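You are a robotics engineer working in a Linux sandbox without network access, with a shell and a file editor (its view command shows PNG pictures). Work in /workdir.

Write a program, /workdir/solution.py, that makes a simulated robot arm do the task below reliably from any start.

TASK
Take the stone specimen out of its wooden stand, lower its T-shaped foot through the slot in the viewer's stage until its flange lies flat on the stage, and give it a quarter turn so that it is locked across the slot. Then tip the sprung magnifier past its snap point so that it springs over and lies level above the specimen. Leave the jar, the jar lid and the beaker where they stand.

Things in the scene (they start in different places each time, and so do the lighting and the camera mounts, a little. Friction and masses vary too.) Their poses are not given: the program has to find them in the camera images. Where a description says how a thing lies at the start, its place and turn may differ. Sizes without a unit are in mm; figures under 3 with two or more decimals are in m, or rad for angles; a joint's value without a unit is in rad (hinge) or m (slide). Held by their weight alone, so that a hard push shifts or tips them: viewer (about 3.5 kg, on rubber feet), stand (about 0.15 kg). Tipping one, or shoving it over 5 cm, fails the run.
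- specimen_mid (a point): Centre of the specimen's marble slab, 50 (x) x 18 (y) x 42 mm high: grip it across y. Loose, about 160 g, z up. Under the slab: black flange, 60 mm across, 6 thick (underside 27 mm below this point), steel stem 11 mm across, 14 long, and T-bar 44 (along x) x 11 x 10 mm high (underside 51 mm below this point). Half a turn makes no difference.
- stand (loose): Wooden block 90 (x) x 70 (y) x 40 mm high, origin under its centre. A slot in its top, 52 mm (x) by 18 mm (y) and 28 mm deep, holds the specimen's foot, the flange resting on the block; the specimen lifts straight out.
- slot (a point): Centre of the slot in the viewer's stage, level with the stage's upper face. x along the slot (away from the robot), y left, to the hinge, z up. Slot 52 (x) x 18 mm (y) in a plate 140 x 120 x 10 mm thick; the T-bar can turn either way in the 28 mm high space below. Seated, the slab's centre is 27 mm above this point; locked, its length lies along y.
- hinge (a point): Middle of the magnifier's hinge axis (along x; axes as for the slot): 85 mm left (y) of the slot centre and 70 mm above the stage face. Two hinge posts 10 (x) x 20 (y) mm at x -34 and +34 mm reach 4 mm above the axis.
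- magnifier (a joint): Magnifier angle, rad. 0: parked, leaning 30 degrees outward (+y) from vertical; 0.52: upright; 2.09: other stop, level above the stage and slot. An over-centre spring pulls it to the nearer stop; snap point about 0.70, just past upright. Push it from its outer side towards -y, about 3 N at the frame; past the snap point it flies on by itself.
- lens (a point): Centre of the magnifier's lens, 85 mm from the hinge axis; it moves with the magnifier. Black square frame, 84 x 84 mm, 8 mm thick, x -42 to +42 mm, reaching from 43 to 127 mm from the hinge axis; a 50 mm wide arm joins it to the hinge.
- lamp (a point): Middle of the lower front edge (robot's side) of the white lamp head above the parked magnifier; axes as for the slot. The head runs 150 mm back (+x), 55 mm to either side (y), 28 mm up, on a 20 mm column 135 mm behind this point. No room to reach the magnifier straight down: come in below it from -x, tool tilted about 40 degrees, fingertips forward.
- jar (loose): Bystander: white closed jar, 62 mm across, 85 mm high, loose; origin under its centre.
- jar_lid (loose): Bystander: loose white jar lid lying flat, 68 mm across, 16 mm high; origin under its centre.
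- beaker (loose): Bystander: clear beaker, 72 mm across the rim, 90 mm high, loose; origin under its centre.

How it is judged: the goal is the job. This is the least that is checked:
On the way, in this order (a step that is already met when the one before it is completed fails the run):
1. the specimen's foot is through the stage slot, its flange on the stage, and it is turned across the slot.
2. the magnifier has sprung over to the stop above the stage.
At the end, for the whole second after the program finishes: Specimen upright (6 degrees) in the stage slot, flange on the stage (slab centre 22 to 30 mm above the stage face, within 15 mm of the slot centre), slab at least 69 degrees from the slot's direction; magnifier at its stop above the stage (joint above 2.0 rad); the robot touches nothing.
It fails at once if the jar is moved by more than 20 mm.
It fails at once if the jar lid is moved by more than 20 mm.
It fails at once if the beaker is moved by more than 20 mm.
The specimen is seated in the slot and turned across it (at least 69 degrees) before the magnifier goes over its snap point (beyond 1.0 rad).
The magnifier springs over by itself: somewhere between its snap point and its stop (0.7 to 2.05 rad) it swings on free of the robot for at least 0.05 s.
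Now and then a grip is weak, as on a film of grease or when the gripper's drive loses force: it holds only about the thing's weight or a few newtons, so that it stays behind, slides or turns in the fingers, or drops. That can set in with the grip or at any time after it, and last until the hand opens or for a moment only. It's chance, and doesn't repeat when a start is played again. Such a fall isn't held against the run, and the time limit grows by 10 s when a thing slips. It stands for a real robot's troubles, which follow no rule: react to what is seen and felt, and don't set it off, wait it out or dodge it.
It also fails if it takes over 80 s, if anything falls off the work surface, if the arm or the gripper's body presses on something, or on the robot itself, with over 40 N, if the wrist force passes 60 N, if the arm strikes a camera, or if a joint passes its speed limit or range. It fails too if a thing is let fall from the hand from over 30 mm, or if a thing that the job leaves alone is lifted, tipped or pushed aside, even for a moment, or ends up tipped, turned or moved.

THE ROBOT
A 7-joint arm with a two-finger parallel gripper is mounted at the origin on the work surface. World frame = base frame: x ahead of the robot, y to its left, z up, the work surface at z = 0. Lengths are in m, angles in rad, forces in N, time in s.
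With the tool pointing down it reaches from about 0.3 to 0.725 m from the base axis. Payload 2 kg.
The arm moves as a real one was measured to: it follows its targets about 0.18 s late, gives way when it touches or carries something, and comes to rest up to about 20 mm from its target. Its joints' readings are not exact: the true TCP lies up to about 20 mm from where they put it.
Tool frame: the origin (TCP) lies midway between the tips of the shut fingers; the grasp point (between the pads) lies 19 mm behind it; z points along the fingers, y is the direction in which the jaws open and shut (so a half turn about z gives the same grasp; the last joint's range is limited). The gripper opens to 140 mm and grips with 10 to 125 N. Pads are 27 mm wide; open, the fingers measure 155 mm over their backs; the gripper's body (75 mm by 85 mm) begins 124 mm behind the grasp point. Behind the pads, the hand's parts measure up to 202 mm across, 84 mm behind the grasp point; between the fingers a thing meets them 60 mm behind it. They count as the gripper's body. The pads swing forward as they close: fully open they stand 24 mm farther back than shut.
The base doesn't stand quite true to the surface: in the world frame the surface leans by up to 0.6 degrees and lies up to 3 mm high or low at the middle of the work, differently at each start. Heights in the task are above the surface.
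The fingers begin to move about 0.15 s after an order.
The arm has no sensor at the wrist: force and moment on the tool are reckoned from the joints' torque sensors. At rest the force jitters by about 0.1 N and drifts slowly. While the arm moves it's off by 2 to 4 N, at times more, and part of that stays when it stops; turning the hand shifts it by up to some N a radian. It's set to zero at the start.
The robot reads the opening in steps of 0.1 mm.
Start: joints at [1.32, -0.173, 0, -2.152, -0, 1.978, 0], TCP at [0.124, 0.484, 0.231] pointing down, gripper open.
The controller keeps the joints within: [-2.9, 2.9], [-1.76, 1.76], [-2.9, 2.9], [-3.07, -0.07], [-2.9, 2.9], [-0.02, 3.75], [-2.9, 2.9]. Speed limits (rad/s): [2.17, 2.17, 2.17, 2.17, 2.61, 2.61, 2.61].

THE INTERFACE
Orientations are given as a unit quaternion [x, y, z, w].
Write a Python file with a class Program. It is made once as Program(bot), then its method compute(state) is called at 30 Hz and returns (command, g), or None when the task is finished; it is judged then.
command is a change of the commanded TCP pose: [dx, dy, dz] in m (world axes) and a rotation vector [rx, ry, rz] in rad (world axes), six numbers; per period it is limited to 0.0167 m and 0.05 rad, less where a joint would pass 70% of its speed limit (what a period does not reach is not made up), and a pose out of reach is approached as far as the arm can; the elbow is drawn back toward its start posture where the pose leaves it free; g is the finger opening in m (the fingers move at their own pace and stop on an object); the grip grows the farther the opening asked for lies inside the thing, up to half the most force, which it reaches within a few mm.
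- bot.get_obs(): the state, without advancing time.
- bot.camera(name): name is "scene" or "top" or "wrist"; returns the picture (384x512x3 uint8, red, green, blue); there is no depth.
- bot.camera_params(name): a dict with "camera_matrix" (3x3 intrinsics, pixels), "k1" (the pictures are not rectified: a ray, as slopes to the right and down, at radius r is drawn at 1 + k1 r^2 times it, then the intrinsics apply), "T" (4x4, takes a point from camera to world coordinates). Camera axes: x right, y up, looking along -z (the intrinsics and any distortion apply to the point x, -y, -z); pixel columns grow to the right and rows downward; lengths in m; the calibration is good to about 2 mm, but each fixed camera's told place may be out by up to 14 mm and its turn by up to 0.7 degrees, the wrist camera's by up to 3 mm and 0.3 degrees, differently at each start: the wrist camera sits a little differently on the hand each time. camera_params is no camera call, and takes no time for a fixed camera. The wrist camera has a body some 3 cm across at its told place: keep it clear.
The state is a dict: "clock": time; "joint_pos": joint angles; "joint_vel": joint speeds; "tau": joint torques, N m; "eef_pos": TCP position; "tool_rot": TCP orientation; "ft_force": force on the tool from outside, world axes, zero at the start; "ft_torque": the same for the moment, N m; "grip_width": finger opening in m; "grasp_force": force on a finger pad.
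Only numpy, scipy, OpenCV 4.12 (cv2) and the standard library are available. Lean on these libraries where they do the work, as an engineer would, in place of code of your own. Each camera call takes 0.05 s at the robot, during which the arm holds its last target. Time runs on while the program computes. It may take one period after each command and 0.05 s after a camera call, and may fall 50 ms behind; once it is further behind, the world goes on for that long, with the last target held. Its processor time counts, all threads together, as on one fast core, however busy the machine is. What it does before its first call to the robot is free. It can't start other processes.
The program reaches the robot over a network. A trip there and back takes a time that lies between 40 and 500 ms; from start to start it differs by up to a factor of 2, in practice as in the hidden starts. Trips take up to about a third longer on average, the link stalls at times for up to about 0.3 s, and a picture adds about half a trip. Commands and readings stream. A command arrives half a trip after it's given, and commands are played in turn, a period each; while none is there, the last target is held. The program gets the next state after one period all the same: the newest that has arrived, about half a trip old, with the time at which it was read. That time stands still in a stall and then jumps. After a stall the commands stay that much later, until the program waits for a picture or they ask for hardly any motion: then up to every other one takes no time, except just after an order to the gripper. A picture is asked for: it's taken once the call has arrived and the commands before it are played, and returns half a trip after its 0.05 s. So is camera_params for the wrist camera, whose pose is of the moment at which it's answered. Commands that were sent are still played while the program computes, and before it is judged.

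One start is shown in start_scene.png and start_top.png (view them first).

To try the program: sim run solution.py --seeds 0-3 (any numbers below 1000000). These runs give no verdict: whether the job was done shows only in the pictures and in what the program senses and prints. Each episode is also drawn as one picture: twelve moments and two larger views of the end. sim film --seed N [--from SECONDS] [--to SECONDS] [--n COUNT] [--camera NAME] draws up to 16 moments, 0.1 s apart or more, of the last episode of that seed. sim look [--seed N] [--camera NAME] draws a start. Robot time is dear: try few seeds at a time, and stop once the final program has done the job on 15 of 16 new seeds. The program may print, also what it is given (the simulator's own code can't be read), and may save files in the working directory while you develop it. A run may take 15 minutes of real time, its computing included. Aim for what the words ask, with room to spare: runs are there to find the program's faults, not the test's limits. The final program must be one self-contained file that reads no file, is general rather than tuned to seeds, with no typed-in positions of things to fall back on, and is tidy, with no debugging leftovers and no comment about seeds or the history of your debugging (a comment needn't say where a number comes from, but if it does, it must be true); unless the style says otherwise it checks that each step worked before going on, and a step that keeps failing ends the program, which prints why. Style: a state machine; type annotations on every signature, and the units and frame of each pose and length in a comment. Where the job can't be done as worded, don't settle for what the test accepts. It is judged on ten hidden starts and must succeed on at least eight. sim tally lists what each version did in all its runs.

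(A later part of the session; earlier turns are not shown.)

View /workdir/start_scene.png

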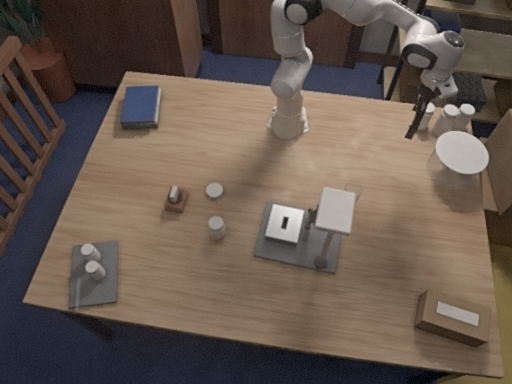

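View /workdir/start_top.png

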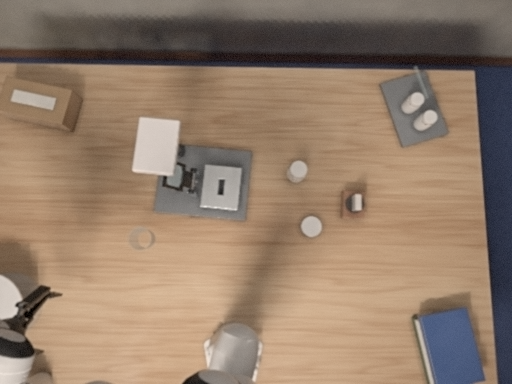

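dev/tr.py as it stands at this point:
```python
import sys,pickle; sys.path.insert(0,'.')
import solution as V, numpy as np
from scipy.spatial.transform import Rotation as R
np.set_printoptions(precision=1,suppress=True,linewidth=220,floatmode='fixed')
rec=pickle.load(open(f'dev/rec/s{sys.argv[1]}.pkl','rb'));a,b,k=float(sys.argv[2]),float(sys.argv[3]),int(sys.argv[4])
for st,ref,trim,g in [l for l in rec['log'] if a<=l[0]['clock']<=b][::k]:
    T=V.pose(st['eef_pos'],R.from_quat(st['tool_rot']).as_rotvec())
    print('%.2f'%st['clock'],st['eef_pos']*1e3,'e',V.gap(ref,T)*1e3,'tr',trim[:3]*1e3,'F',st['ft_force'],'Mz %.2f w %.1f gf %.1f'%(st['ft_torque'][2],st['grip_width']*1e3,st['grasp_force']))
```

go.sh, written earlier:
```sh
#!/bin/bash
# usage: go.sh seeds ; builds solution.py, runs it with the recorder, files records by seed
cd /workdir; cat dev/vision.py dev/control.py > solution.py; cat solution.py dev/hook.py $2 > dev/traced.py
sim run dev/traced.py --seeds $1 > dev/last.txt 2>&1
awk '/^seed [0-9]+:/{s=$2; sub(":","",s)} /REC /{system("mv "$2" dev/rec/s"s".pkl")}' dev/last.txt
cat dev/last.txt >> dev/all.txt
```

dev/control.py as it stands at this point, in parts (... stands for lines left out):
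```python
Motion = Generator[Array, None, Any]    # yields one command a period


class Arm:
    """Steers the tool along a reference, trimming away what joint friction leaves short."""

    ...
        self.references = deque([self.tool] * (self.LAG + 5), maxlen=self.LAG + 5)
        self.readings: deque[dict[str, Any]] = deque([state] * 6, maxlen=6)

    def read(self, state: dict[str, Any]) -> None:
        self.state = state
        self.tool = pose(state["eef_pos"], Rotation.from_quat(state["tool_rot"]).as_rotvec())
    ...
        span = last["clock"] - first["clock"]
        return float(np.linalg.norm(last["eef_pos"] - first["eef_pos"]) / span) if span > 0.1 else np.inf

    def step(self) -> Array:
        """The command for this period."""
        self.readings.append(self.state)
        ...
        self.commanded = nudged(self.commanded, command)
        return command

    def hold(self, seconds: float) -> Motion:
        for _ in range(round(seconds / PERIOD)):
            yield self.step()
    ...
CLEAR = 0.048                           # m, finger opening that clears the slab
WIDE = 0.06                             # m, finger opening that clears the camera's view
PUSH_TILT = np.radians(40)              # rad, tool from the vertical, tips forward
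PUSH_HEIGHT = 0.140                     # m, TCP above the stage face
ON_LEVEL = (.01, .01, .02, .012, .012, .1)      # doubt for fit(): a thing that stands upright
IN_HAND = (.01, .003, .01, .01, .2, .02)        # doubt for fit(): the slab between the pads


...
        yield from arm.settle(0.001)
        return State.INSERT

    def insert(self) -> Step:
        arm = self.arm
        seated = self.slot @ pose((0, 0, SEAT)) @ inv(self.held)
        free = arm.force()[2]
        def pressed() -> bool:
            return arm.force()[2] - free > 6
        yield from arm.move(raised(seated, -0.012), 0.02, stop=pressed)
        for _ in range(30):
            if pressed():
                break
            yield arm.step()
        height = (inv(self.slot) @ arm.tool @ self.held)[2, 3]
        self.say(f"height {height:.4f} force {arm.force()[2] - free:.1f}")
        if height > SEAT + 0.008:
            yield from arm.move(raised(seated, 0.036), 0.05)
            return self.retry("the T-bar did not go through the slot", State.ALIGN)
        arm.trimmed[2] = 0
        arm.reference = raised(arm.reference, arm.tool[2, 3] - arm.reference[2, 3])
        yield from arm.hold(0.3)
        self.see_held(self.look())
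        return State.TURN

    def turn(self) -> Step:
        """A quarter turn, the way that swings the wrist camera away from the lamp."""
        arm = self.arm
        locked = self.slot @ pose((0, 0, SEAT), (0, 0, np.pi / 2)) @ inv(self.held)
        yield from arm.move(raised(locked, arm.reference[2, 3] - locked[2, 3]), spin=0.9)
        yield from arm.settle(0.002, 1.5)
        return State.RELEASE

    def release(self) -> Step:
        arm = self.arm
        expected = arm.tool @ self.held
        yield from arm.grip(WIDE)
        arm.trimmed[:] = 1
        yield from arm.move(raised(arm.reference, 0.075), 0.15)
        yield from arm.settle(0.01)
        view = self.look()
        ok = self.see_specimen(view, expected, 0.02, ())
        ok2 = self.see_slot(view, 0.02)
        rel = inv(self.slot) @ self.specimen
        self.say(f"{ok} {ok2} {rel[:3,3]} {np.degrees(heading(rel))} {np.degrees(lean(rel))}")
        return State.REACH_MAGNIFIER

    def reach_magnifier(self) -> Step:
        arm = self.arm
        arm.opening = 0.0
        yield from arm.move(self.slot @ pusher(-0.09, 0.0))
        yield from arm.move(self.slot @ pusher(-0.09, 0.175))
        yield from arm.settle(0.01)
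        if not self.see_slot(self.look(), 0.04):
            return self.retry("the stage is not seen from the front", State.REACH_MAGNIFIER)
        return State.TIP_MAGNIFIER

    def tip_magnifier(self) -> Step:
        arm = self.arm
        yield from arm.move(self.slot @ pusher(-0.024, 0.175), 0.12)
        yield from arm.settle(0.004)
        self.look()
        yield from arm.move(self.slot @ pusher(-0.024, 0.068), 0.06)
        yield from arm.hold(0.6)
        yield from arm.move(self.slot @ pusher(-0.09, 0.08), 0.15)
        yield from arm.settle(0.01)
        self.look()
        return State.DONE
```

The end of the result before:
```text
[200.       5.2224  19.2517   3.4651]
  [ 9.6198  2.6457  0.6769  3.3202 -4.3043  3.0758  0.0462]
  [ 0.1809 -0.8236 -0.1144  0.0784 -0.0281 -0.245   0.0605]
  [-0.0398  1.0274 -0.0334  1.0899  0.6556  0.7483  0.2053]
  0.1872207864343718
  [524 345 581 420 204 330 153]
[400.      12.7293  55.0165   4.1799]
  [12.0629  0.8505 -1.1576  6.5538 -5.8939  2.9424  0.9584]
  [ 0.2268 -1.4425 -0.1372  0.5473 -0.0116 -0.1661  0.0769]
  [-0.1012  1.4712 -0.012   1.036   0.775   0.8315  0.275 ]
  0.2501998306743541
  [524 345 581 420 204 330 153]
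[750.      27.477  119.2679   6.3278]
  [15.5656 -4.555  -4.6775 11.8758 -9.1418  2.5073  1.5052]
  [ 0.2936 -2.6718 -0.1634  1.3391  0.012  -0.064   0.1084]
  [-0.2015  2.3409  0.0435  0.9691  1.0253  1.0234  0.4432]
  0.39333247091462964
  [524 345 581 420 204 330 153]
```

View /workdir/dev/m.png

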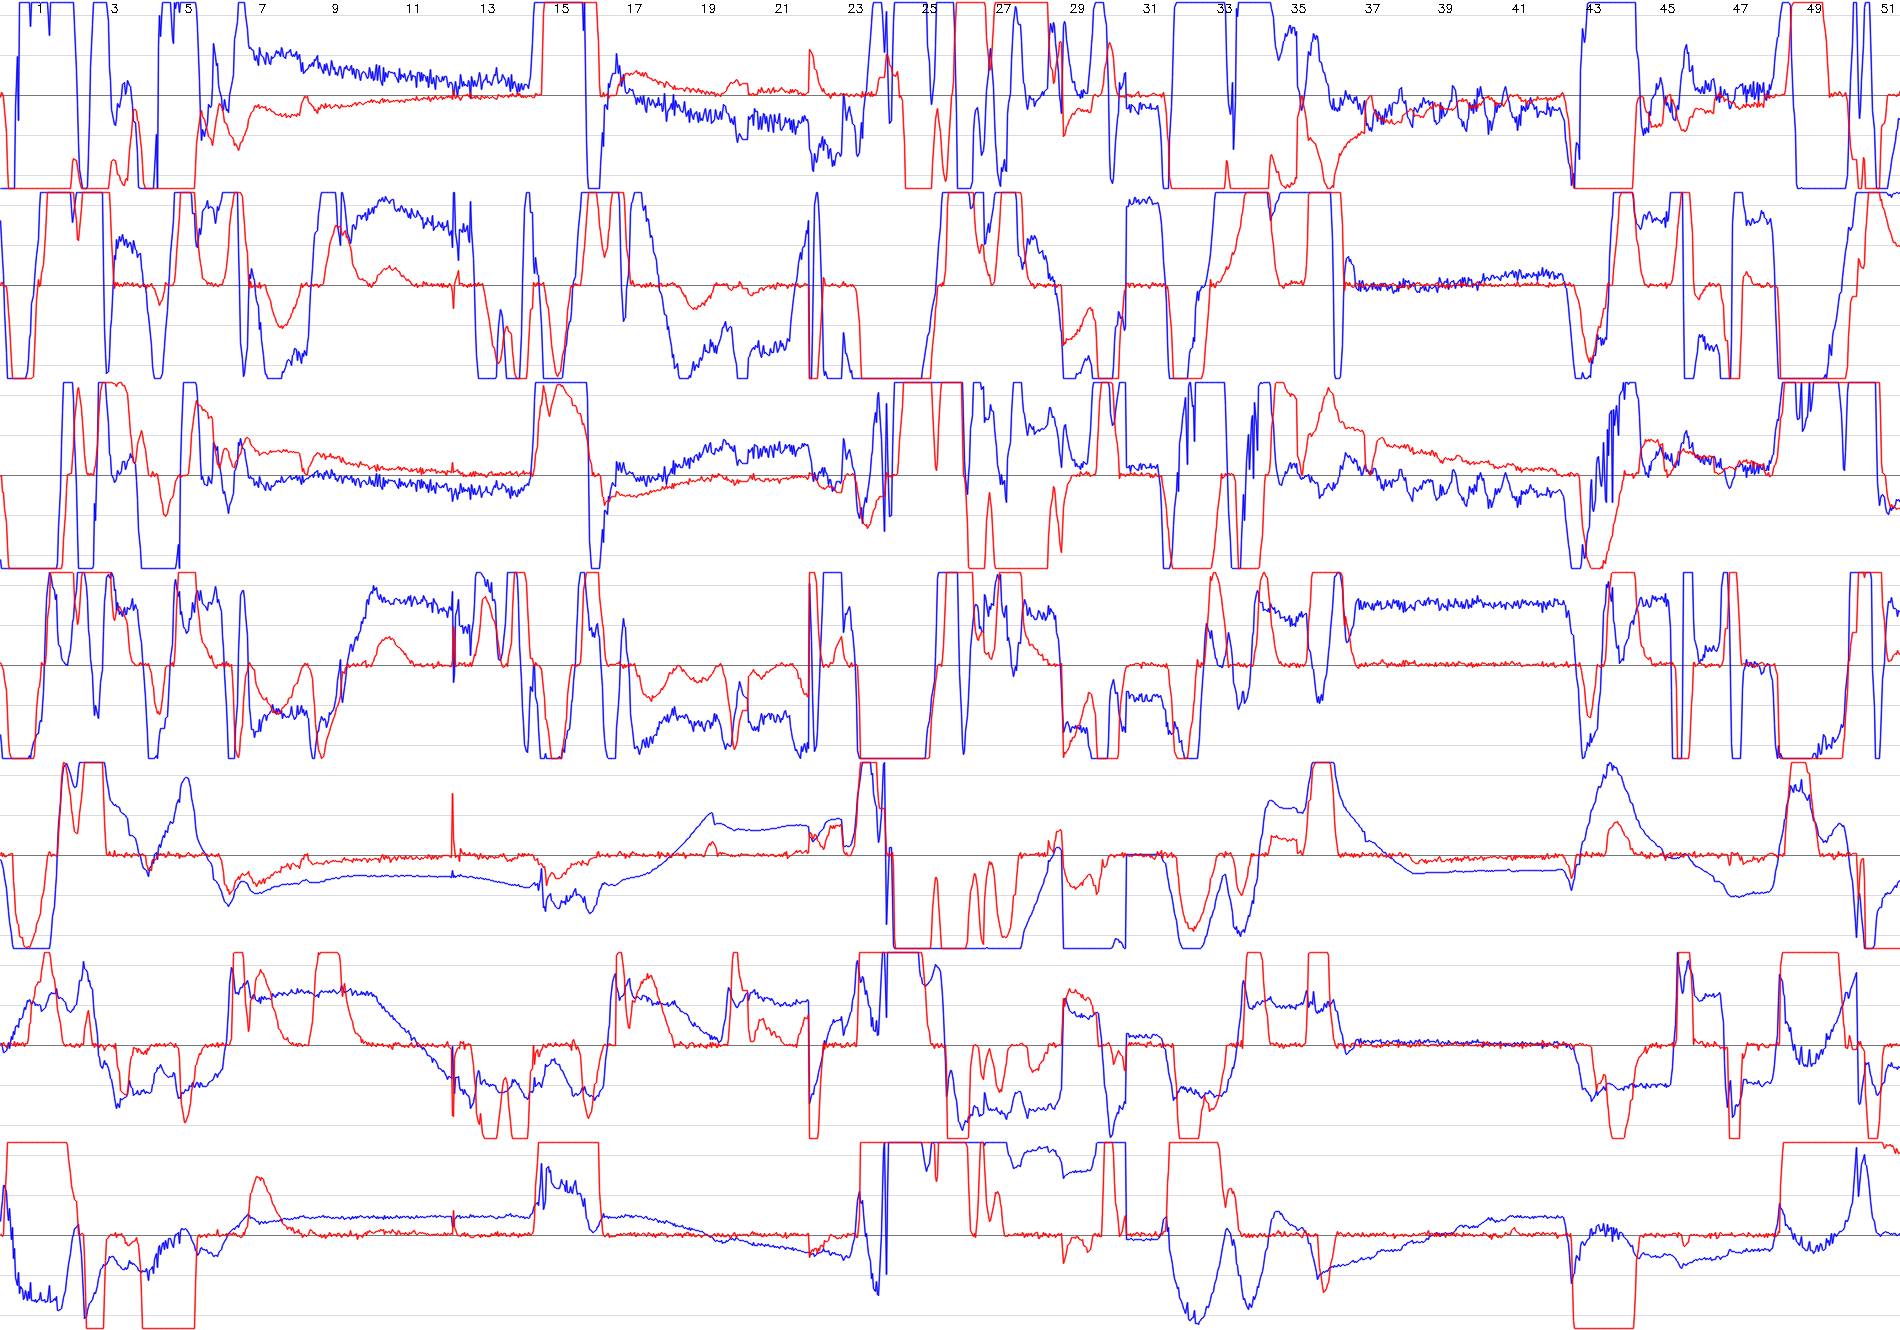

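```bash
cd /workdir; python3 - <<'E'
s=open('dev/control.py').read()
a=s.index("class Arm:"); b=s.index("    def read(self")
s=s[:a]+'''# Modified Denavit-Hartenberg rows of the arm: a (m), d (m), alpha (quarter turns).
LINKS = ((0, .333, 0), (0, 0, -1), (0, .316, 1), (.0825, 0, 1), (-.0825, .384, -1), (0, 0, 1), (.088, 0, 1))
FLANGE = 0.244          # m, from the arm's flange to the TCP
# The arm yields like springs in its joints and at its flange, against dry friction in the joints.
JOINT_SPRINGS = np.diag([40., 30, 50, 25, 35, 25, 10])          # N m/rad
FLANGE_SPRINGS = np.diag([400., 400, 400, 15, 15, 15])          # N/m and N m/rad
JOINT_FRICTION = np.array([.3, 1.2, .3, .9, .5, .72, .24])      # N m, on the low side


def jacobians(joints: Array, points: Sequence[Array]) -> list[Array]:
    """Jacobians (world axes) of points (m, world) fixed to the hand, at joint angles (rad)."""
    links = [pose((a, 0, 0), (alpha * np.pi / 2, 0, 0)) @ pose((0, 0, d), (0, 0, angle))
             for (a, d, alpha), angle in zip(LINKS, joints)]
    frames = np.array(list(itertools.accumulate(links, np.matmul)))
    axes, origins = frames[:, :3, 2], frames[:, :3, 3]
    return [np.hstack([np.cross(axes, point - origins), axes]).T for point in points]


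class Arm:
    """Steers the tool along a reference, making up for joint friction and sag."""

    LAG = 9             # periods from a command to the reading that shows it
    TRIM_RATE = 1.2     # 1/s
    TRIM_LIMIT = np.array([0.02] * 3 + [0.05] * 3)      # m, rad

    def __init__(self, state: dict[str, Any]) -> None:
        self.read(state)
        self.reference = self.tool              # where the tool should be; pose in the world
        self.commanded = self.tool              # sum of the commands so far; pose in the world
        self.trim = np.zeros(6)                 # integrated error; m and rad, world axes
        self.trimmed = np.ones(6)               # 1 for each axis on which the tool is free to move
        self.urge = np.zeros(7)                 # -1 to 1, which way each joint has to go
        self.opening = state["grip_width"]      # m, asked for
        self.references = deque([self.tool] * (self.LAG + 5), maxlen=self.LAG + 5)
        self.readings: deque[dict[str, Any]] = deque([state] * 6, maxlen=6)

'''+s[b:]
a=s.index("    def step(self)"); b=s.index("    def hold(self")
s=s[:a]+'''    def friction_lead(self) -> Array:
        """Lead of the command (m, rad, world axes) that cancels each joint's friction."""
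        tcp = self.tool[:3, 3]
        at_tcp, at_flange = jacobians(self.state["joint_pos"], [tcp, tcp - FLANGE * self.tool[:3, 2]])
        to_go = np.linalg.pinv(at_tcp) @ gap(self.tool, self.reference)
        self.urge += 0.4 * (np.tanh(to_go / 0.003) - self.urge)
        stiffness = JOINT_SPRINGS + at_flange.T @ FLANGE_SPRINGS @ at_flange
        return at_tcp @ np.linalg.solve(stiffness, JOINT_FRICTION * self.urge)

    def step(self) -> Array:
        """The command for this period."""
        self.readings.append(self.state)
        self.references.append(self.reference)
        travel = gap(self.references[0], self.reference)
        if np.linalg.norm(travel[:3]) < 0.015 and np.linalg.norm(travel[3:]) < 0.04:
            error = np.clip(gap(self.tool, self.references[-self.LAG]), -self.TRIM_LIMIT / 4, self.TRIM_LIMIT / 4)
            self.trim += self.TRIM_RATE * PERIOD * error * self.trimmed
            self.trim = np.clip(self.trim, -self.TRIM_LIMIT, self.TRIM_LIMIT)
        command = gap(self.commanded, nudged(self.reference, self.trim + self.friction_lead()))
        command /= max(1, np.linalg.norm(command[:3]) / 0.016, np.linalg.norm(command[3:]) / 0.045)
        self.commanded = nudged(self.commanded, command)
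        return command

'''+s[b:]
s=s.replace("IN_HAND = (.01, .003, .01, .01, .2, .02) ","IN_HAND = (.005, .003, .005, .01, .02, .02)")
s=s.replace("PUSH_HEIGHT = 0.140","PUSH_HEIGHT = 0.132")
a=s.index("    def insert(self)")
s=s[:a]+'''    def insert(self) -> Step:
        arm = self.arm
        seated = self.slot @ pose((0, 0, SEAT)) @ inv(self.held)
        free = arm.force()[2]
        arm.trimmed[2] = 0
        yield from arm.move(raised(seated, -0.009), 0.025, stop=lambda: arm.force()[2] - free > 8)
        arm.trimmed[:] = 0
        yield from arm.settle(0.001, 1.5)
        height = (inv(self.slot) @ arm.tool @ self.held)[2, 3]
        self.say(f"height {height:.4f} force {arm.force()[2] - free:.1f}")
        if height > SEAT + 0.008:
            yield from arm.move(raised(seated, 0.036), 0.05)
            arm.trimmed[:] = 1
            return self.retry("the T-bar did not go through the slot", State.ALIGN)
        arm.reference = raised(arm.reference, arm.tool[2, 3] - arm.reference[2, 3] - 0.003)
        return State.TURN

    def turn(self) -> Step:
        """A quarter turn, the way that swings the wrist camera away from the lamp."""
        arm = self.arm
        locked = self.slot @ pose((0, 0, SEAT), (0, 0, np.pi / 2)) @ inv(self.held)
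        yield from arm.move(raised(locked, arm.reference[2, 3] - locked[2, 3]), spin=0.9)
        yield from arm.hold(0.7)
        return State.RELEASE

    def release(self) -> Step:
        arm = self.arm
        expected = arm.tool @ self.held
        arm.reference = arm.tool
        yield from arm.grip(WIDE)
        yield from arm.move(raised(arm.reference, 0.075), 0.15)
        arm.trimmed[:] = 1
        yield from arm.settle(0.01)
        view = self.look()
        ok = self.see_specimen(view, expected, 0.02, ())
        ok2 = self.see_slot(view, 0.02)
        rel = inv(self.slot) @ self.specimen
        self.say(f"{ok} {ok2} {rel[:3,3]} {np.degrees(heading(rel)):.1f} {np.degrees(lean(rel)):.1f}")
        return State.REACH_MAGNIFIER

    def reach_magnifier(self) -> Step:
        arm = self.arm
        arm.opening = 0.0
        yield from arm.move(self.slot @ pusher(-0.10, 0.0))
        yield from arm.move(self.slot @ pusher(-0.09, 0.07), 0.2)
        yield from arm.settle(0.01)
        if not self.see_slot(self.look(), 0.04):
            return self.retry("the stage is not seen from the front", State.REACH_MAGNIFIER)
        return State.TIP_MAGNIFIER

    def tip_magnifier(self) -> Step:
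        arm = self.arm
        yield from arm.move(self.slot @ pusher(-0.09, 0.175), 0.2)
        yield from arm.move(self.slot @ pusher(-0.026, 0.175), 0.12)
        yield from arm.settle(0.005)
        self.look()
        yield from arm.move(self.slot @ pusher(-0.026, 0.066), 0.06)
        yield from arm.hold(0.6)
        yield from arm.move(self.slot @ pusher(-0.09, 0.07), 0.15)
        yield from arm.settle(0.01)
        self.look()
        return State.DONE
'''
open('dev/control.py','w').write(s)
E
dev/go.sh 1-2; cat dev/last.txt; python3 dev/show.py 1;  python3 dev/tr.py 1 7 27 5
```

View /workdir/dev/m.png

```text
seed 1: ran (38.78 s, 0.35 s of it while the program computed)
  peaks (forces smoothed over 0.04 s; joint_speed as a share of its limit): {'wrist_N': 4.77, 'joint_speed': 0.46}
  printed:
      0.1 s  SURVEY
      2.3 s  FIND_SLOT
      4.0 s  FIND_SPECIMEN
      6.5 s  GRIP
     11.2 s  LIFT
     12.9 s  CARRY
     15.8 s  ALIGN
     18.7 s  INSERT
     20.7 s  height 0.0251 force 2.9
     20.7 s  TURN
     23.7 s  RELEASE
     26.1 s  True True [-0.001  -0.0019  0.0244] 90.0 1.0
     26.1 s  REACH_MAGNIFIER
     30.0 s  TIP_MAGNIFIER
     37.0 s  Done: the specimen is locked and the magnifier lies level above it.
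    REC /workdir/dev/rec/30749302.pkl
seed 2: ran (45.96 s, 0.34 s of it while the program computed)
  peaks (forces smoothed over 0.04 s; joint_speed as a share of its limit): {'wrist_N': 4.74, 'joint_speed': 0.69}
  printed:
      0.2 s  SURVEY
      2.9 s  FIND_SLOT
      4.5 s  FIND_SPECIMEN
      7.4 s  GRIP
     12.4 s  LIFT
     14.1 s  CARRY
     16.6 s  ALIGN
     20.8 s  INSERT
     22.9 s  height 0.0245 force 5.1
     22.9 s  TURN
     25.9 s  RELEASE
     28.5 s  True True [ 0.0008 -0.0018  0.0235] 88.1 1.1
     28.5 s  REACH_MAGNIFIER
     34.6 s  TIP_MAGNIFIER
     44.2 s  Done: the specimen is locked and the magnifier lies level above it.
    REC /workdir/dev/rec/31259858.pkl
seed 1 drawn, picture: /workdir/pics/film_5_1.png
seed 2 drawn, picture: /workdir/pics/film_5_2.png
2 run
view 0 t=0.1 search [72. 49. 90. 29. 31. 49. 41. 37. 43. 37. 52.]
view 1 t=4.0 search [65.]
    V 1.00 [544.2 209.9  60.6] [-0.1 -0.2 10.9] d [ 1.2 -0.1  0.6] | in tool [28.4 11.  96.2] [ 0.3 -0.  -3.9]
view 2 t=6.5 search [68.]
    S 0.98 [ 489.9 -272.4   72.4] [-0.4  0.1 -7.6] d [0.9 1.6 5.4] | in tool [18.4 34.4 78.5] [-0.3 -0.2 -7.7]
view 3 t=8.7 search [84.]
    S 0.89 [ 487.4 -273.1   70.9] [-1.  -0.1 -7.1] d [-1.   0.8 -1.5] | in tool [-2.6  1.7 38.8] [-0.8 -0.1  0.4]
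view 4 t=11.2 search []
    S 0.71 [ 488.3 -275.1   71. ] [-1.1 -0.4 -6.7] d [ 1.  -2.9  1.1] | in tool [  1.4   2.8 -15.1] [-0.3 -0.3  0.4]
view 5 t=16.8 search []
    S 0.80 [545.4 208.5 126.7] [-0.6 -0.6 10.5] d [ 0.7 -0.   2.2] | in tool [  2.1   3.  -17.3] [-0.4 -0.8  0.2]
    V 0.95 [544.2 208.9  58. ] [-0.  -0.2 10.7] d [ 0.1 -1.  -2.6] | in tool [ 1.2  2.1 51.4] [ 0.2 -0.3  0.4]
view 6 t=26.1 search [65. 46.]
    S 1.00 [544.7 210.   78.4] [ -0.7   0.3 100.7] d [-0.3  2.4 -4.8] | in tool [-1.5  4.9 66.8] [-1.4  0.8  0.5]
    V 0.96 [545.3 212.1  54. ] [ 0.3  0.2 10.8] d [ 1.   1.2 -3.9] | in tool [ 0.3  6.1 91.2] [ -0.2  -0.6 -89.5]
view 7 t=30.0 search [46.]
    V 0.82 [537.8 219.7  62.9] [ 0.1 -1.7 11.3] d [-5.5  3.6  8.8] | in tool [-13.4  67.4 148.5] [-0.5 37.9 -0.1]
view 8 t=32.6 search []
view 9 t=37.0 search []
7.01 [ 471.6 -241.8  148.7] e [-16.8  28.0  36.8  10.5  -2.0 107.9] tr [-0.2  1.4  3.0] F [-1.8  2.4  1.6] Mz 0.13 w 48.0 gf 0.0
7.16 [ 476.2 -252.3  137.5] e [-13.7  20.1  29.1  10.5  -8.0  80.8] tr [-0.2  1.4  3.0] F [-4.1  1.6  0.3] Mz 0.02 w 48.0 gf 0.0
7.34 [ 482.6 -267.3  117.1] e [-7.3  5.2  8.6  5.8 -1.8 33.1] tr [-0.2  1.4  3.0] F [-3.0  1.0  0.8] Mz 0.02 w 48.0 gf 0.0
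7.52 [ 486.1 -274.0  105.1] e [-3.7 -1.6 -3.3  2.5  8.9 15.9] tr [0.8 1.3 2.9] F [-4.4  1.5  0.5] Mz 0.00 w 48.0 gf 0.0
7.68 [ 488.8 -274.0  104.4] e [-1.0 -1.6 -4.1  2.6  8.3 12.5] tr [1.2 1.7 3.8] F [-3.2  1.2  0.5] Mz -0.00 w 48.0 gf 0.0
7.83 [ 490.7 -273.0  105.1] e [ 0.9 -0.5 -3.3  3.5  5.6 10.8] tr [1.1 1.8 4.5] F [-3.3  1.4  0.9] Mz -0.01 w 48.0 gf 0.0
8.00 [ 492.1 -271.7  106.8] e [ 2.3  0.7 -1.7  5.0  1.3  8.2] tr [0.8 1.8 4.9] F [-1.7  0.2  1.2] Mz -0.05 w 48.0 gf 0.0
8.18 [ 492.4 -271.1  109.1] e [ 2.6  1.4  0.7  6.5 -3.6  4.7] tr [0.3 1.5 5.0] F [-1.8  0.8  1.5] Mz -0.00 w 48.0 gf 0.0
8.35 [ 491.4 -271.2  110.1] e [ 1.6  1.3  1.6  6.3 -4.5  2.4] tr [-0.1  1.3  4.7] F [-2.4  0.6  1.2] Mz -0.02 w 48.0 gf 0.0
8.77 [ 490.1 -271.7  109.7] e [ 0.3  0.8  3.2  4.4 -1.5 -0.4] tr [-0.2  1.1  4.4] F [-2.7  1.2  1.4] Mz 0.01 w 48.0 gf 0.0
8.93 [ 490.0 -271.7  109.6] e [ 0.8  0.9 12.7  6.3 -1.1 -2.0] tr [-0.3  0.9  4.2] F [-2.9  1.2  1.6] Mz -0.00 w 48.0 gf 0.0
9.11 [ 490.1 -271.6  108.5] e [ 1.4  1.2 21.8  8.0 -1.7 -2.6] tr [-0.3  0.9  4.1] F [-3.1  0.4  2.2] Mz -0.07 w 48.0 gf 0.0
9.28 [ 489.9 -271.7  100.7] e [ 1.8  1.3 24.1  7.8 -3.8 -3.8] tr [-0.3  0.9  4.1] F [-3.5  2.0  0.6] Mz 0.04 w 48.0 gf 0.0
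9.44 [ 489.2 -271.7   88.8] e [ 1.5  1.5 22.4  8.3 -2.9 -5.2] tr [-0.3  0.9  4.1] F [-2.7  0.6  0.7] Mz -0.04 w 48.0 gf 0.0
9.60 [ 488.7 -271.7   78.5] e [ 1.3  1.6 17.6  8.1 -2.0 -5.7] tr [-0.3  0.9  4.1] F [-2.3  2.2  1.1] Mz 0.09 w 48.0 gf 0.0
9.78 [ 488.2 -272.1   68.5] e [ 0.8  1.2 11.6  5.2 -2.3 -4.3] tr [-0.3  0.9  4.1] F [-4.3  1.6  1.9] Mz -0.01 w 48.0 gf 0.0
9.93 [ 487.2 -272.4   61.4] e [-0.2  0.9  4.5  3.3 -0.5 -2.2] tr [-0.3  0.7  3.5] F [-4.6  1.3  0.3] Mz -0.05 w 48.0 gf 0.0
10.10 [ 486.9 -272.5   56.7] e [-0.5  0.9 -0.2  3.0 -0.1 -1.4] tr [-0.2  0.5  3.2] F [-3.4  0.7  0.1] Mz -0.06 w 48.0 gf 0.0
10.27 [ 487.0 -272.6   55.8] e [-0.4  0.7 -1.2  3.0  0.0 -0.3] tr [-0.1  0.4  3.4] F [-2.7  0.4  0.4] Mz -0.06 w 48.0 gf 0.0
10.43 [ 486.9 -272.7   55.7] e [-0.5  0.6 -1.3  2.5  0.5  1.5] tr [-0.1  0.3  3.7] F [-2.6  0.5  0.8] Mz -0.04 w 48.0 gf 0.0
10.59 [ 486.8 -272.7   55.6] e [-0.5  0.7 -1.3  2.4  0.8  2.9] tr [0.1 0.1 3.9] F [-2.4  0.7  0.7] Mz -0.03 w 48.0 gf 0.0
10.78 [ 487.1 -272.4   55.6] e [-0.3  1.0 -1.3  2.1  0.8  2.5] tr [ 0.1 -0.0  4.2] F [-3.4  0.8  0.6] Mz -0.02 w 17.5 gf 12.9
10.93 [ 487.4 -272.2   56.0] e [ 0.1  1.1 -1.0  1.9  0.1  1.2] tr [ 0.1 -0.2  4.4] F [-1.7  0.7 -2.0] Mz -0.00 w 16.3 gf 61.2
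11.33 [ 487.3 -272.4   55.9] e [-0.1  0.9 -2.9  3.0 -0.2  1.0] tr [ 0.2 -0.4  4.6] F [-1.7  1.2  0.5] Mz 0.01 w 16.3 gf 61.5
11.53 [ 487.3 -272.4   55.9] e [ -0.1   0.9 -11.0   2.8  -0.1   1.4] tr [ 0.2 -0.6  4.8] F [-1.3  1.1  0.1] Mz 0.01 w 16.3 gf 61.5
11.70 [ 487.2 -272.7   56.1] e [ -0.2   0.6 -19.1   0.9   0.5   1.2] tr [ 0.2 -0.7  5.1] F [-1.6  0.8 -2.6] Mz 0.00 w 16.3 gf 61.2
11.87 [ 487.0 -272.7   60.2] e [ -0.4   0.6 -23.5   0.5   1.9   1.0] tr [ 0.2 -0.7  5.1] F [-2.3 -0.4 -3.4] Mz -0.12 w 16.3 gf 61.2
12.03 [ 487.5 -272.9   69.6] e [  0.2   0.5 -21.5   0.8   1.5   1.0] tr [ 0.2 -0.7  5.1] F [-1.9 -0.4 -2.6] Mz -0.10 w 16.3 gf 61.2
12.18 [ 487.8 -273.0   78.4] e [  0.4   0.3 -13.8   1.0   0.1   1.5] tr [ 0.2 -0.7  5.5] F [-2.1  0.5 -3.0] Mz -0.04 w 16.3 gf 61.2
12.36 [ 487.8 -273.4   87.2] e [  0.5  -0.0 -13.9   0.8  -1.2   1.8] tr [ 0.1 -0.8  6.4] F [-2.9  0.3 -1.4] Mz -0.07 w 16.3 gf 61.2
12.53 [ 487.8 -273.4   91.2] e [  0.4  -0.1 -33.4   0.5  -2.8   1.4] tr [ 0.1 -0.8  6.4] F [-3.3  1.1 -0.4] Mz -0.02 w 16.3 gf 61.2
12.70 [ 487.0 -272.9   96.0] e [ -0.4   0.4 -49.8   2.1   1.4   0.8] tr [ 0.1 -0.8  6.4] F [-3.9  2.1 -1.5] Mz 0.04 w 16.3 gf 61.2
12.87 [ 487.4 -272.8  113.7] e [ -0.0   0.5 -38.2   3.9   5.5   0.9] tr [ 0.1 -0.8  6.4] F [-2.7  2.3 -3.1] Mz 0.09 w 16.3 gf 61.2
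13.03 [ 488.7 -273.2  139.6] e [  1.1  -2.0 -12.3   3.0   1.4  -0.5] tr [ 0.1 -0.8  6.4] F [-2.4 -0.1 -0.4] Mz -0.09 w 16.3 gf 61.2
13.20 [ 488.8 -273.2  154.6] e [ -1.0 -21.4   2.7  -0.2  -5.6 -13.0] tr [-0.1 -0.8  6.9] F [-4.1  0.7 -0.8] Mz -0.07 w 16.3 gf 61.2
13.34 [ 488.6 -272.3  156.0] e [ -5.9 -62.4   4.1  -1.7  -5.8 -39.0] tr [-0.1 -0.8  6.9] F [-3.2  0.5 -1.5] Mz -0.01 w 16.3 gf 61.2
13.53 [ 490.1 -259.8  153.0] e [-10.0 -99.7   1.1  -0.2   0.2 -64.4] tr [-0.1 -0.8  6.9] F [-1.9 -0.5 -1.4] Mz 0.03 w 16.3 gf 61.2
13.70 [ 495.1 -222.7  150.0] e [ -10.7 -112.5   -2.0    2.3    7.7  -74.9] tr [-0.1 -0.8  6.9] F [-2.8 -0.3 -3.4] Mz 0.01 w 16.3 gf 61.2
13.84 [ 501.7 -178.0  150.4] e [  -9.7 -117.6   -1.5    0.2    9.4  -78.9] tr [-0.1 -0.8  6.9] F [-3.3  1.1 -2.7] Mz 0.00 w 16.3 gf 61.1
14.03 [ 507.4 -118.7  152.3] e [  -9.5 -108.3    0.4   -6.1    9.2  -71.8] tr [-0.1 -0.8  6.9] F [-2.9  1.0 -2.3] Mz -0.02 w 16.3 gf 61.1
14.20 [511.5 -67.0 153.3] e [ -11.1 -106.4    1.4  -12.0    5.6  -69.0] tr [-0.1 -0.8  6.9] F [-1.3  1.4 -1.7] Mz 0.08 w 16.3 gf 61.1
14.37 [515.1 -18.1 153.4] e [ -13.1 -107.4    1.5  -13.0    2.6  -69.5] tr [-0.1 -0.8  6.9] F [-3.6  1.1 -2.1] Mz 0.02 w 16.3 gf 61.1
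14.52 [515.9  25.6 153.5] e [ -17.9 -113.6    1.6  -15.9   -2.1  -73.1] tr [-0.1 -0.8  6.9] F [-2.9  1.2 -2.3] Mz 0.04 w 16.3 gf 61.1
14.70 [520.9  79.5 154.8] e [ -18.0 -104.7    2.9  -13.0   -9.7  -67.4] tr [-0.1 -0.8  6.9] F [-2.3  0.1 -1.7] Mz -0.01 w 16.3 gf 61.1
14.87 [528.5 130.9 154.5] e [-13.1 -77.5   2.6  -0.2  -8.9 -53.4] tr [-0.1 -0.8  6.9] F [-2.7  1.3 -2.8] Mz 0.08 w 16.3 gf 61.1
15.03 [532.8 177.7 153.4] e [ -9.3 -34.8   1.4   3.3  -1.7 -25.5] tr [-0.1 -0.8  6.9] F [-2.1  0.9 -2.5] Mz -0.03 w 16.3 gf 61.1
15.18 [536.1 206.6 152.0] e [-5.9 -6.0  4.4  2.5  1.1 -5.8] tr [-0.1 -0.8  6.9] F [-2.0  1.7 -2.0] Mz -0.00 w 16.3 gf 61.1
15.37 [539.1 218.4 150.3] e [-3.0  5.9 18.3  3.4  4.1  3.0] tr [ 0.4 -1.0  7.0] F [-1.9  1.2 -2.6] Mz 0.02 w 16.3 gf 61.1
15.53 [540.8 215.4 148.4] e [-1.3  2.8 32.9  0.8  5.9 -1.7] tr [ 0.4 -1.0  7.0] F [-1.8  0.8 -2.3] Mz 0.04 w 16.3 gf 61.1
15.69 [543.2 212.2 139.4] e [ 1.2 -0.3 30.8 -0.8  4.1 -5.3] tr [ 0.4 -1.0  7.0] F [-2.5  0.7 -1.4] Mz 0.05 w 16.3 gf 61.2
15.87 [542.9 211.3 121.0] e [ 0.9 -1.2 12.4 -1.1  4.7 -4.0] tr [ 0.4 -1.0  7.0] F [-3.8  0.3 -2.0] Mz 0.01 w 16.3 gf 61.2
16.02 [541.6 211.8 108.0] e [-0.4 -0.8 -0.6 -1.8  8.4 -1.8] tr [ 0.4 -0.8  6.4] F [-4.1  0.1 -1.4] Mz -0.02 w 16.3 gf 61.2
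16.20 [541.4 212.2 104.7] e [-0.6 -0.3 -3.9 -3.7  9.2 -0.5] tr [ 0.6 -0.7  7.1] F [-3.7 -0.7 -0.2] Mz -0.08 w 16.3 gf 61.2
16.36 [542.1 212.4 104.8] e [ 0.0 -0.1 -3.8 -4.9  6.7  0.3] tr [ 0.6 -0.6  7.9] F [-3.6 -0.4 -1.0] Mz -0.06 w 16.3 gf 61.1
16.83 [542.6 210.9 109.7] e [ 0.6 -1.6  1.8 -7.4 -2.4 -2.3] tr [ 0.5 -0.4  8.0] F [-4.1  0.4 -1.0] Mz -0.00 w 16.3 gf 61.2
17.00 [542.3 210.9 109.9] e [ 0.6 -1.1  6.7 -8.0 -6.0 -3.0] tr [ 0.4 -0.1  7.8] F [-3.9  0.5 -1.2] Mz -0.00 w 16.3 gf 61.2
17.15 [542.0 211.0 109.6] e [ 0.7 -0.5 11.2 -7.6 -8.6 -5.6] tr [0.4 0.2 7.4] F [-3.9  0.8 -0.6] Mz 0.04 w 16.3 gf 61.2
17.32 [541.7 211.1 106.7] e [ 0.4 -0.3  9.0 -5.6 -7.4 -9.3] tr [0.4 0.3 6.4] F [-3.1  0.7 -0.8] Mz 0.03 w 16.3 gf 61.2
17.49 [541.2 210.8 100.1] e [ -0.1  -0.6   2.4  -4.0  -2.9 -10.9] tr [0.4 0.5 5.7] F [-2.2  0.8 -1.1] Mz 0.04 w 16.3 gf 61.2
17.67 [541.2 210.6  95.9] e [ -0.1  -0.8  -1.9  -3.1   0.6 -10.0] tr [0.4 0.6 5.7] F [-2.6  1.2 -1.6] Mz 0.08 w 16.3 gf 61.2
17.82 [541.0 210.7  95.2] e [-0.2 -0.7 -2.6 -2.7  1.4 -8.5] tr [0.4 0.8 6.2] F [-2.4  2.1 -1.1] Mz 0.15 w 16.3 gf 61.2
18.00 [540.9 210.9  95.1] e [-0.4 -0.6 -2.7 -3.0  1.5 -6.3] tr [0.5 0.9 6.7] F [-2.6  2.0 -1.1] Mz 0.14 w 16.3 gf 61.2
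18.17 [541.0 210.8  95.2] e [-0.3 -0.6 -2.6 -3.8  1.0 -4.2] tr [0.6 1.0 7.2] F [-2.7  1.6 -1.1] Mz 0.11 w 16.3 gf 61.2
18.33 [541.3 210.9  96.0] e [ 0.0 -0.6 -1.8 -3.6 -0.4 -2.6] tr [0.6 1.1 7.6] F [-2.8  0.8 -1.1] Mz 0.05 w 16.3 gf 61.2
18.49 [541.5 211.2  96.8] e [ 0.3 -0.3 -1.0 -2.2 -1.3 -1.8] tr [0.5 1.2 7.9] F [-3.3  0.9 -1.2] Mz 0.05 w 16.3 gf 61.2
18.67 [541.6 211.4  97.2] e [ 0.4 -0.1 -0.5 -0.9 -1.6 -1.2] tr [0.5 1.3 8.0] F [-2.9  0.7 -1.4] Mz 0.04 w 16.3 gf 61.2
18.82 [541.6 211.4  97.2] e [ 0.3 -0.1  2.2 -0.8 -1.4 -0.9] tr [0.4 1.3 8.0] F [-2.8  0.6 -1.6] Mz 0.03 w 16.3 gf 61.2
19.00 [541.7 211.1  97.1] e [ 0.4 -0.3  6.3 -1.7 -1.6 -0.9] tr [0.3 1.3 8.0] F [-2.7  0.1 -1.4] Mz -0.01 w 16.3 gf 61.2
19.16 [541.7 210.9  97.0] e [ 0.4 -0.5 10.4 -2.8 -1.9 -0.8] tr [0.2 1.4 8.0] F [-2.9 -0.1 -1.3] Mz -0.03 w 16.3 gf 61.2
19.33 [541.7 210.9  95.0] e [ 0.4 -0.6 12.6 -3.3 -1.9 -1.0] tr [0.2 1.5 8.0] F [-1.8 -0.1 -1.2] Mz -0.01 w 16.3 gf 61.2
19.50 [541.5 211.3  89.8] e [ 0.2 -0.2 11.5 -1.7 -1.5 -1.0] tr [0.1 1.6 8.0] F [-1.9 -0.9 -1.0] Mz -0.09 w 16.3 gf 61.2
19.67 [541.2 211.5  84.5] e [-0.1  0.0 10.4 -0.3 -0.1 -0.5] tr [0.1 1.6 8.0] F [-2.7  0.2 -1.4] Mz -0.00 w 16.3 gf 61.2
19.82 [541.3 211.3  80.4] e [-0.1 -0.1 10.5 -0.3  0.0 -0.2] tr [0.1 1.6 8.0] F [-3.1 -1.0 -1.9] Mz -0.10 w 16.3 gf 61.2
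20.00 [541.4 211.1  76.2] e [ 0.0 -0.3 10.6 -0.9 -0.4 -0.3] tr [0.1 1.7 8.0] F [-2.4 -0.6 -2.0] Mz -0.07 w 16.3 gf 61.2
20.17 [541.4 211.1  72.2] e [ 0.0 -0.4 10.7 -1.4 -0.9 -0.2] tr [0.1 1.7 8.0] F [-2.7  0.1 -2.2] Mz -0.02 w 16.3 gf 61.2
20.33 [541.3 211.1  68.0] e [-0.0 -0.3  9.2 -1.7 -1.0 -0.0] tr [0.1 1.8 8.0] F [-2.7  0.2 -3.3] Mz 0.00 w 16.3 gf 61.2
20.50 [541.8 211.5  65.9] e [ 0.4  0.0  7.1 -1.2 -2.5  0.2] tr [0.1 1.8 8.0] F [-2.8 -0.2  0.3] Mz -0.03 w 16.3 gf 61.6
20.67 [542.2 211.6  65.8] e [ 0.8  0.1  7.1 -0.8 -3.9 -0.0] tr [0.1 1.8 8.0] F [-2.7 -1.0  1.5] Mz -0.08 w 16.3 gf 61.6
20.80 [542.3 211.7  65.8] e [  0.9   0.2   3.0   0.0  -3.9 -11.4] tr [0.1 1.8 8.0] F [-2.9 -1.3  1.7] Mz -0.10 w 16.3 gf 61.6
21.00 [542.3 211.7  65.8] e [  0.9   0.5   3.0   1.3  -3.6 -73.5] tr [0.1 1.8 8.0] F [-3.2 -1.4  2.2] Mz -0.11 w 16.3 gf 61.7
21.17 [542.4 211.6  65.8] e [   1.0    0.8    3.0    2.1   -3.4 -190.0] tr [0.1 1.8 8.0] F [-2.4 -1.8  2.1] Mz -0.14 w 16.3 gf 61.7
21.33 [542.5 211.3  65.8] e [   1.1    1.0    3.0    3.2   -3.4 -297.8] tr [0.1 1.8 8.0] F [-2.8 -0.4  2.5] Mz -0.01 w 16.3 gf 61.7
21.50 [542.6 211.3  65.9] e [   1.1    1.5    3.0    5.0   -3.5 -350.9] tr [0.1 1.8 8.0] F [-3.0  0.4  2.5] Mz 0.09 w 16.3 gf 61.5
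21.66 [542.6 211.3  65.9] e [   1.1    2.1    3.1    7.2   -3.3 -372.7] tr [0.1 1.8 8.0] F [-2.3 -0.5  1.6] Mz 0.02 w 16.3 gf 61.4
21.83 [542.6 211.3  65.9] e [   1.1    2.6    3.1    9.7   -2.7 -369.4] tr [0.1 1.8 8.0] F [-0.8  1.4  2.0] Mz 0.16 w 16.3 gf 61.4
22.00 [542.5 211.6  66.0] e [   1.0    3.4    3.2   12.5   -1.3 -370.8] tr [0.1 1.8 8.0] F [-1.7 -0.5 -1.1] Mz 0.04 w 16.3 gf 61.4
22.17 [542.2 211.3  66.0] e [   0.7    3.7    3.2   13.4    0.4 -371.2] tr [0.1 1.8 8.0] F [-0.5  0.4 -0.2] Mz 0.05 w 16.3 gf 61.4
22.33 [542.1 211.0  66.0] e [   0.5    3.9    3.2   13.9    2.0 -371.3] tr [0.1 1.8 8.0] F [0.3 0.8 0.1] Mz 0.03 w 16.3 gf 61.4
22.50 [542.1 210.7  66.0] e [   0.6    4.1    3.2   14.4    3.2 -369.0] tr [0.1 1.8 8.0] F [-0.2  0.6  0.9] Mz 0.03 w 16.3 gf 61.4
22.66 [542.3 210.3  66.0] e [   0.7    4.1    3.1   14.5    4.2 -338.8] tr [0.1 1.8 8.0] F [-0.1  1.7  0.4] Mz 0.05 w 16.3 gf 61.4
22.83 [542.5 209.7  65.9] e [   0.9    3.7    3.1   14.4    5.0 -230.6] tr [0.1 1.8 8.0] F [1.8 0.8 0.3] Mz -0.14 w 16.3 gf 61.4
23.00 [542.4 209.5  65.9] e [   0.8    3.5    3.1   14.7    5.8 -109.0] tr [0.1 1.8 8.0] F [-0.6  2.6  2.1] Mz 0.05 w 16.3 gf 61.4
23.16 [542.4 209.5  65.9] e [  0.8   3.5   3.1  14.7   6.2 -36.9] tr [0.1 1.8 8.0] F [0.1 2.8 2.1] Mz -0.03 w 16.3 gf 61.5
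23.30 [542.4 209.5  65.9] e [  0.8   3.5   3.1  14.8   6.3 -12.3] tr [0.1 1.8 8.0] F [1.0 2.9 2.3] Mz -0.12 w 16.3 gf 61.5
23.50 [542.4 209.5  65.9] e [ 0.8  3.5  3.1 14.9  6.4 -4.6] tr [0.1 1.8 8.0] F [1.0 2.9 2.2] Mz -0.13 w 16.3 gf 61.5
23.67 [542.4 209.5  65.9] e [ 0.8  3.5  3.1 14.9  6.4 -4.4] tr [0.1 1.8 8.0] F [1.1 2.8 2.0] Mz -0.14 w 16.3 gf 61.5
23.83 [542.4 209.5  65.9] e [-0.0  0.0 -0.0 -0.2 -0.1  0.1] tr [0.1 1.8 8.0] F [1.2 2.7 2.1] Mz -0.14 w 16.3 gf 61.5
24.00 [542.4 209.5  65.9] e [ 0.0  0.0  0.0 -1.2 -0.5  0.6] tr [0.1 1.8 8.0] F [1.4 3.2 0.8] Mz -0.14 w 16.3 gf 61.5
24.17 [542.4 209.7  66.0] e [-0.0  0.2  0.1  1.3  0.5 -3.0] tr [0.1 1.8 8.0] F [1.2 2.8 0.9] Mz -0.08 w 46.9 gf 0.0
24.32 [542.3 209.9  65.9] e [-0.1  0.3  0.0  4.6  1.9 -4.2] tr [0.1 1.8 8.0] F [1.1 2.6 0.8] Mz -0.07 w 60.0 gf 0.0
24.49 [542.3 209.6  65.8] e [-0.1  0.1 -0.3  4.9  2.2 -3.0] tr [0.1 1.8 8.0] F [1.1 2.9 0.4] Mz -0.06 w 60.0 gf 0.0
24.65 [542.3 209.5  65.8] e [ -0.1  -0.1 -11.3   3.3   1.7  -2.5] tr [0.1 1.8 8.0] F [1.3 2.9 0.4] Mz -0.09 w 60.0 gf 0.0
24.82 [542.3 209.5  65.7] e [ -0.1  -0.1 -35.2   1.7   1.2  -1.7] tr [0.1 1.8 8.0] F [1.1 3.0 0.4] Mz -0.06 w 60.0 gf 0.0
24.99 [542.6 209.2  69.8] e [  0.2  -0.3 -55.7  -0.1   1.4  -1.5] tr [0.1 1.8 8.0] F [ 1.7  2.4 -1.4] Mz -0.13 w 60.0 gf 0.0
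25.16 [542.9 209.8  88.3] e [  0.6   0.3 -51.5   0.7   6.8  -3.1] tr [0.1 1.8 8.0] F [ 1.7  2.4 -0.5] Mz -0.12 w 60.0 gf 0.0
25.33 [543.5 211.0 117.7] e [  1.1   1.5 -23.2   6.5   7.6  -2.0] tr [0.1 1.8 8.0] F [ 1.5  2.2 -1.1] Mz -0.10 w 60.0 gf 0.0
25.50 [543.6 211.1 141.5] e [ 1.2  1.6  0.6  9.1  3.5 -1.6] tr [0.0 1.7 8.1] F [ 1.5  2.3 -0.3] Mz -0.12 w 60.0 gf 0.0
25.66 [543.2 211.1 149.5] e [ 0.8  1.6  8.6  9.0 -0.6 -0.8] tr [-0.2  1.4  7.2] F [ 1.8  1.7 -0.7] Mz -0.15 w 60.0 gf 0.0
26.19 [540.6 210.2 143.5] e [-1.7  0.7  2.5  3.4  8.8  2.1] tr [-0.0  1.2  6.3] F [ 1.6  1.5 -1.1] Mz -0.12 w 60.0 gf 0.0
26.35 [540.6 210.2 142.7] e [  0.8   1.1   0.6 -13.3  20.9  41.8] tr [0.3 1.1 6.0] F [ 2.1  1.5 -0.8] Mz -0.17 w 60.0 gf 0.0
26.52 [541.6 210.2 142.8] e [  8.8   2.3  -2.7 -58.2  49.5 150.7] tr [0.3 1.1 6.0] F [ 2.0  1.2 -1.3] Mz -0.15 w 33.5 gf 0.0
26.68 [543.3 210.8 142.0] e [  20.5    4.7   -8.2 -110.0   82.6  282.8] tr [0.3 1.1 6.0] F [ 2.3  1.3 -0.1] Mz -0.14 w 0.1 gf 0.0
26.80 [542.8 212.3 142.6] e [  30.3    8.0  -12.6 -149.5  111.5  387.3] tr [0.3 1.1 6.0] F [2.0 0.3 0.3] Mz -0.12 w 0.0 gf 0.0
```

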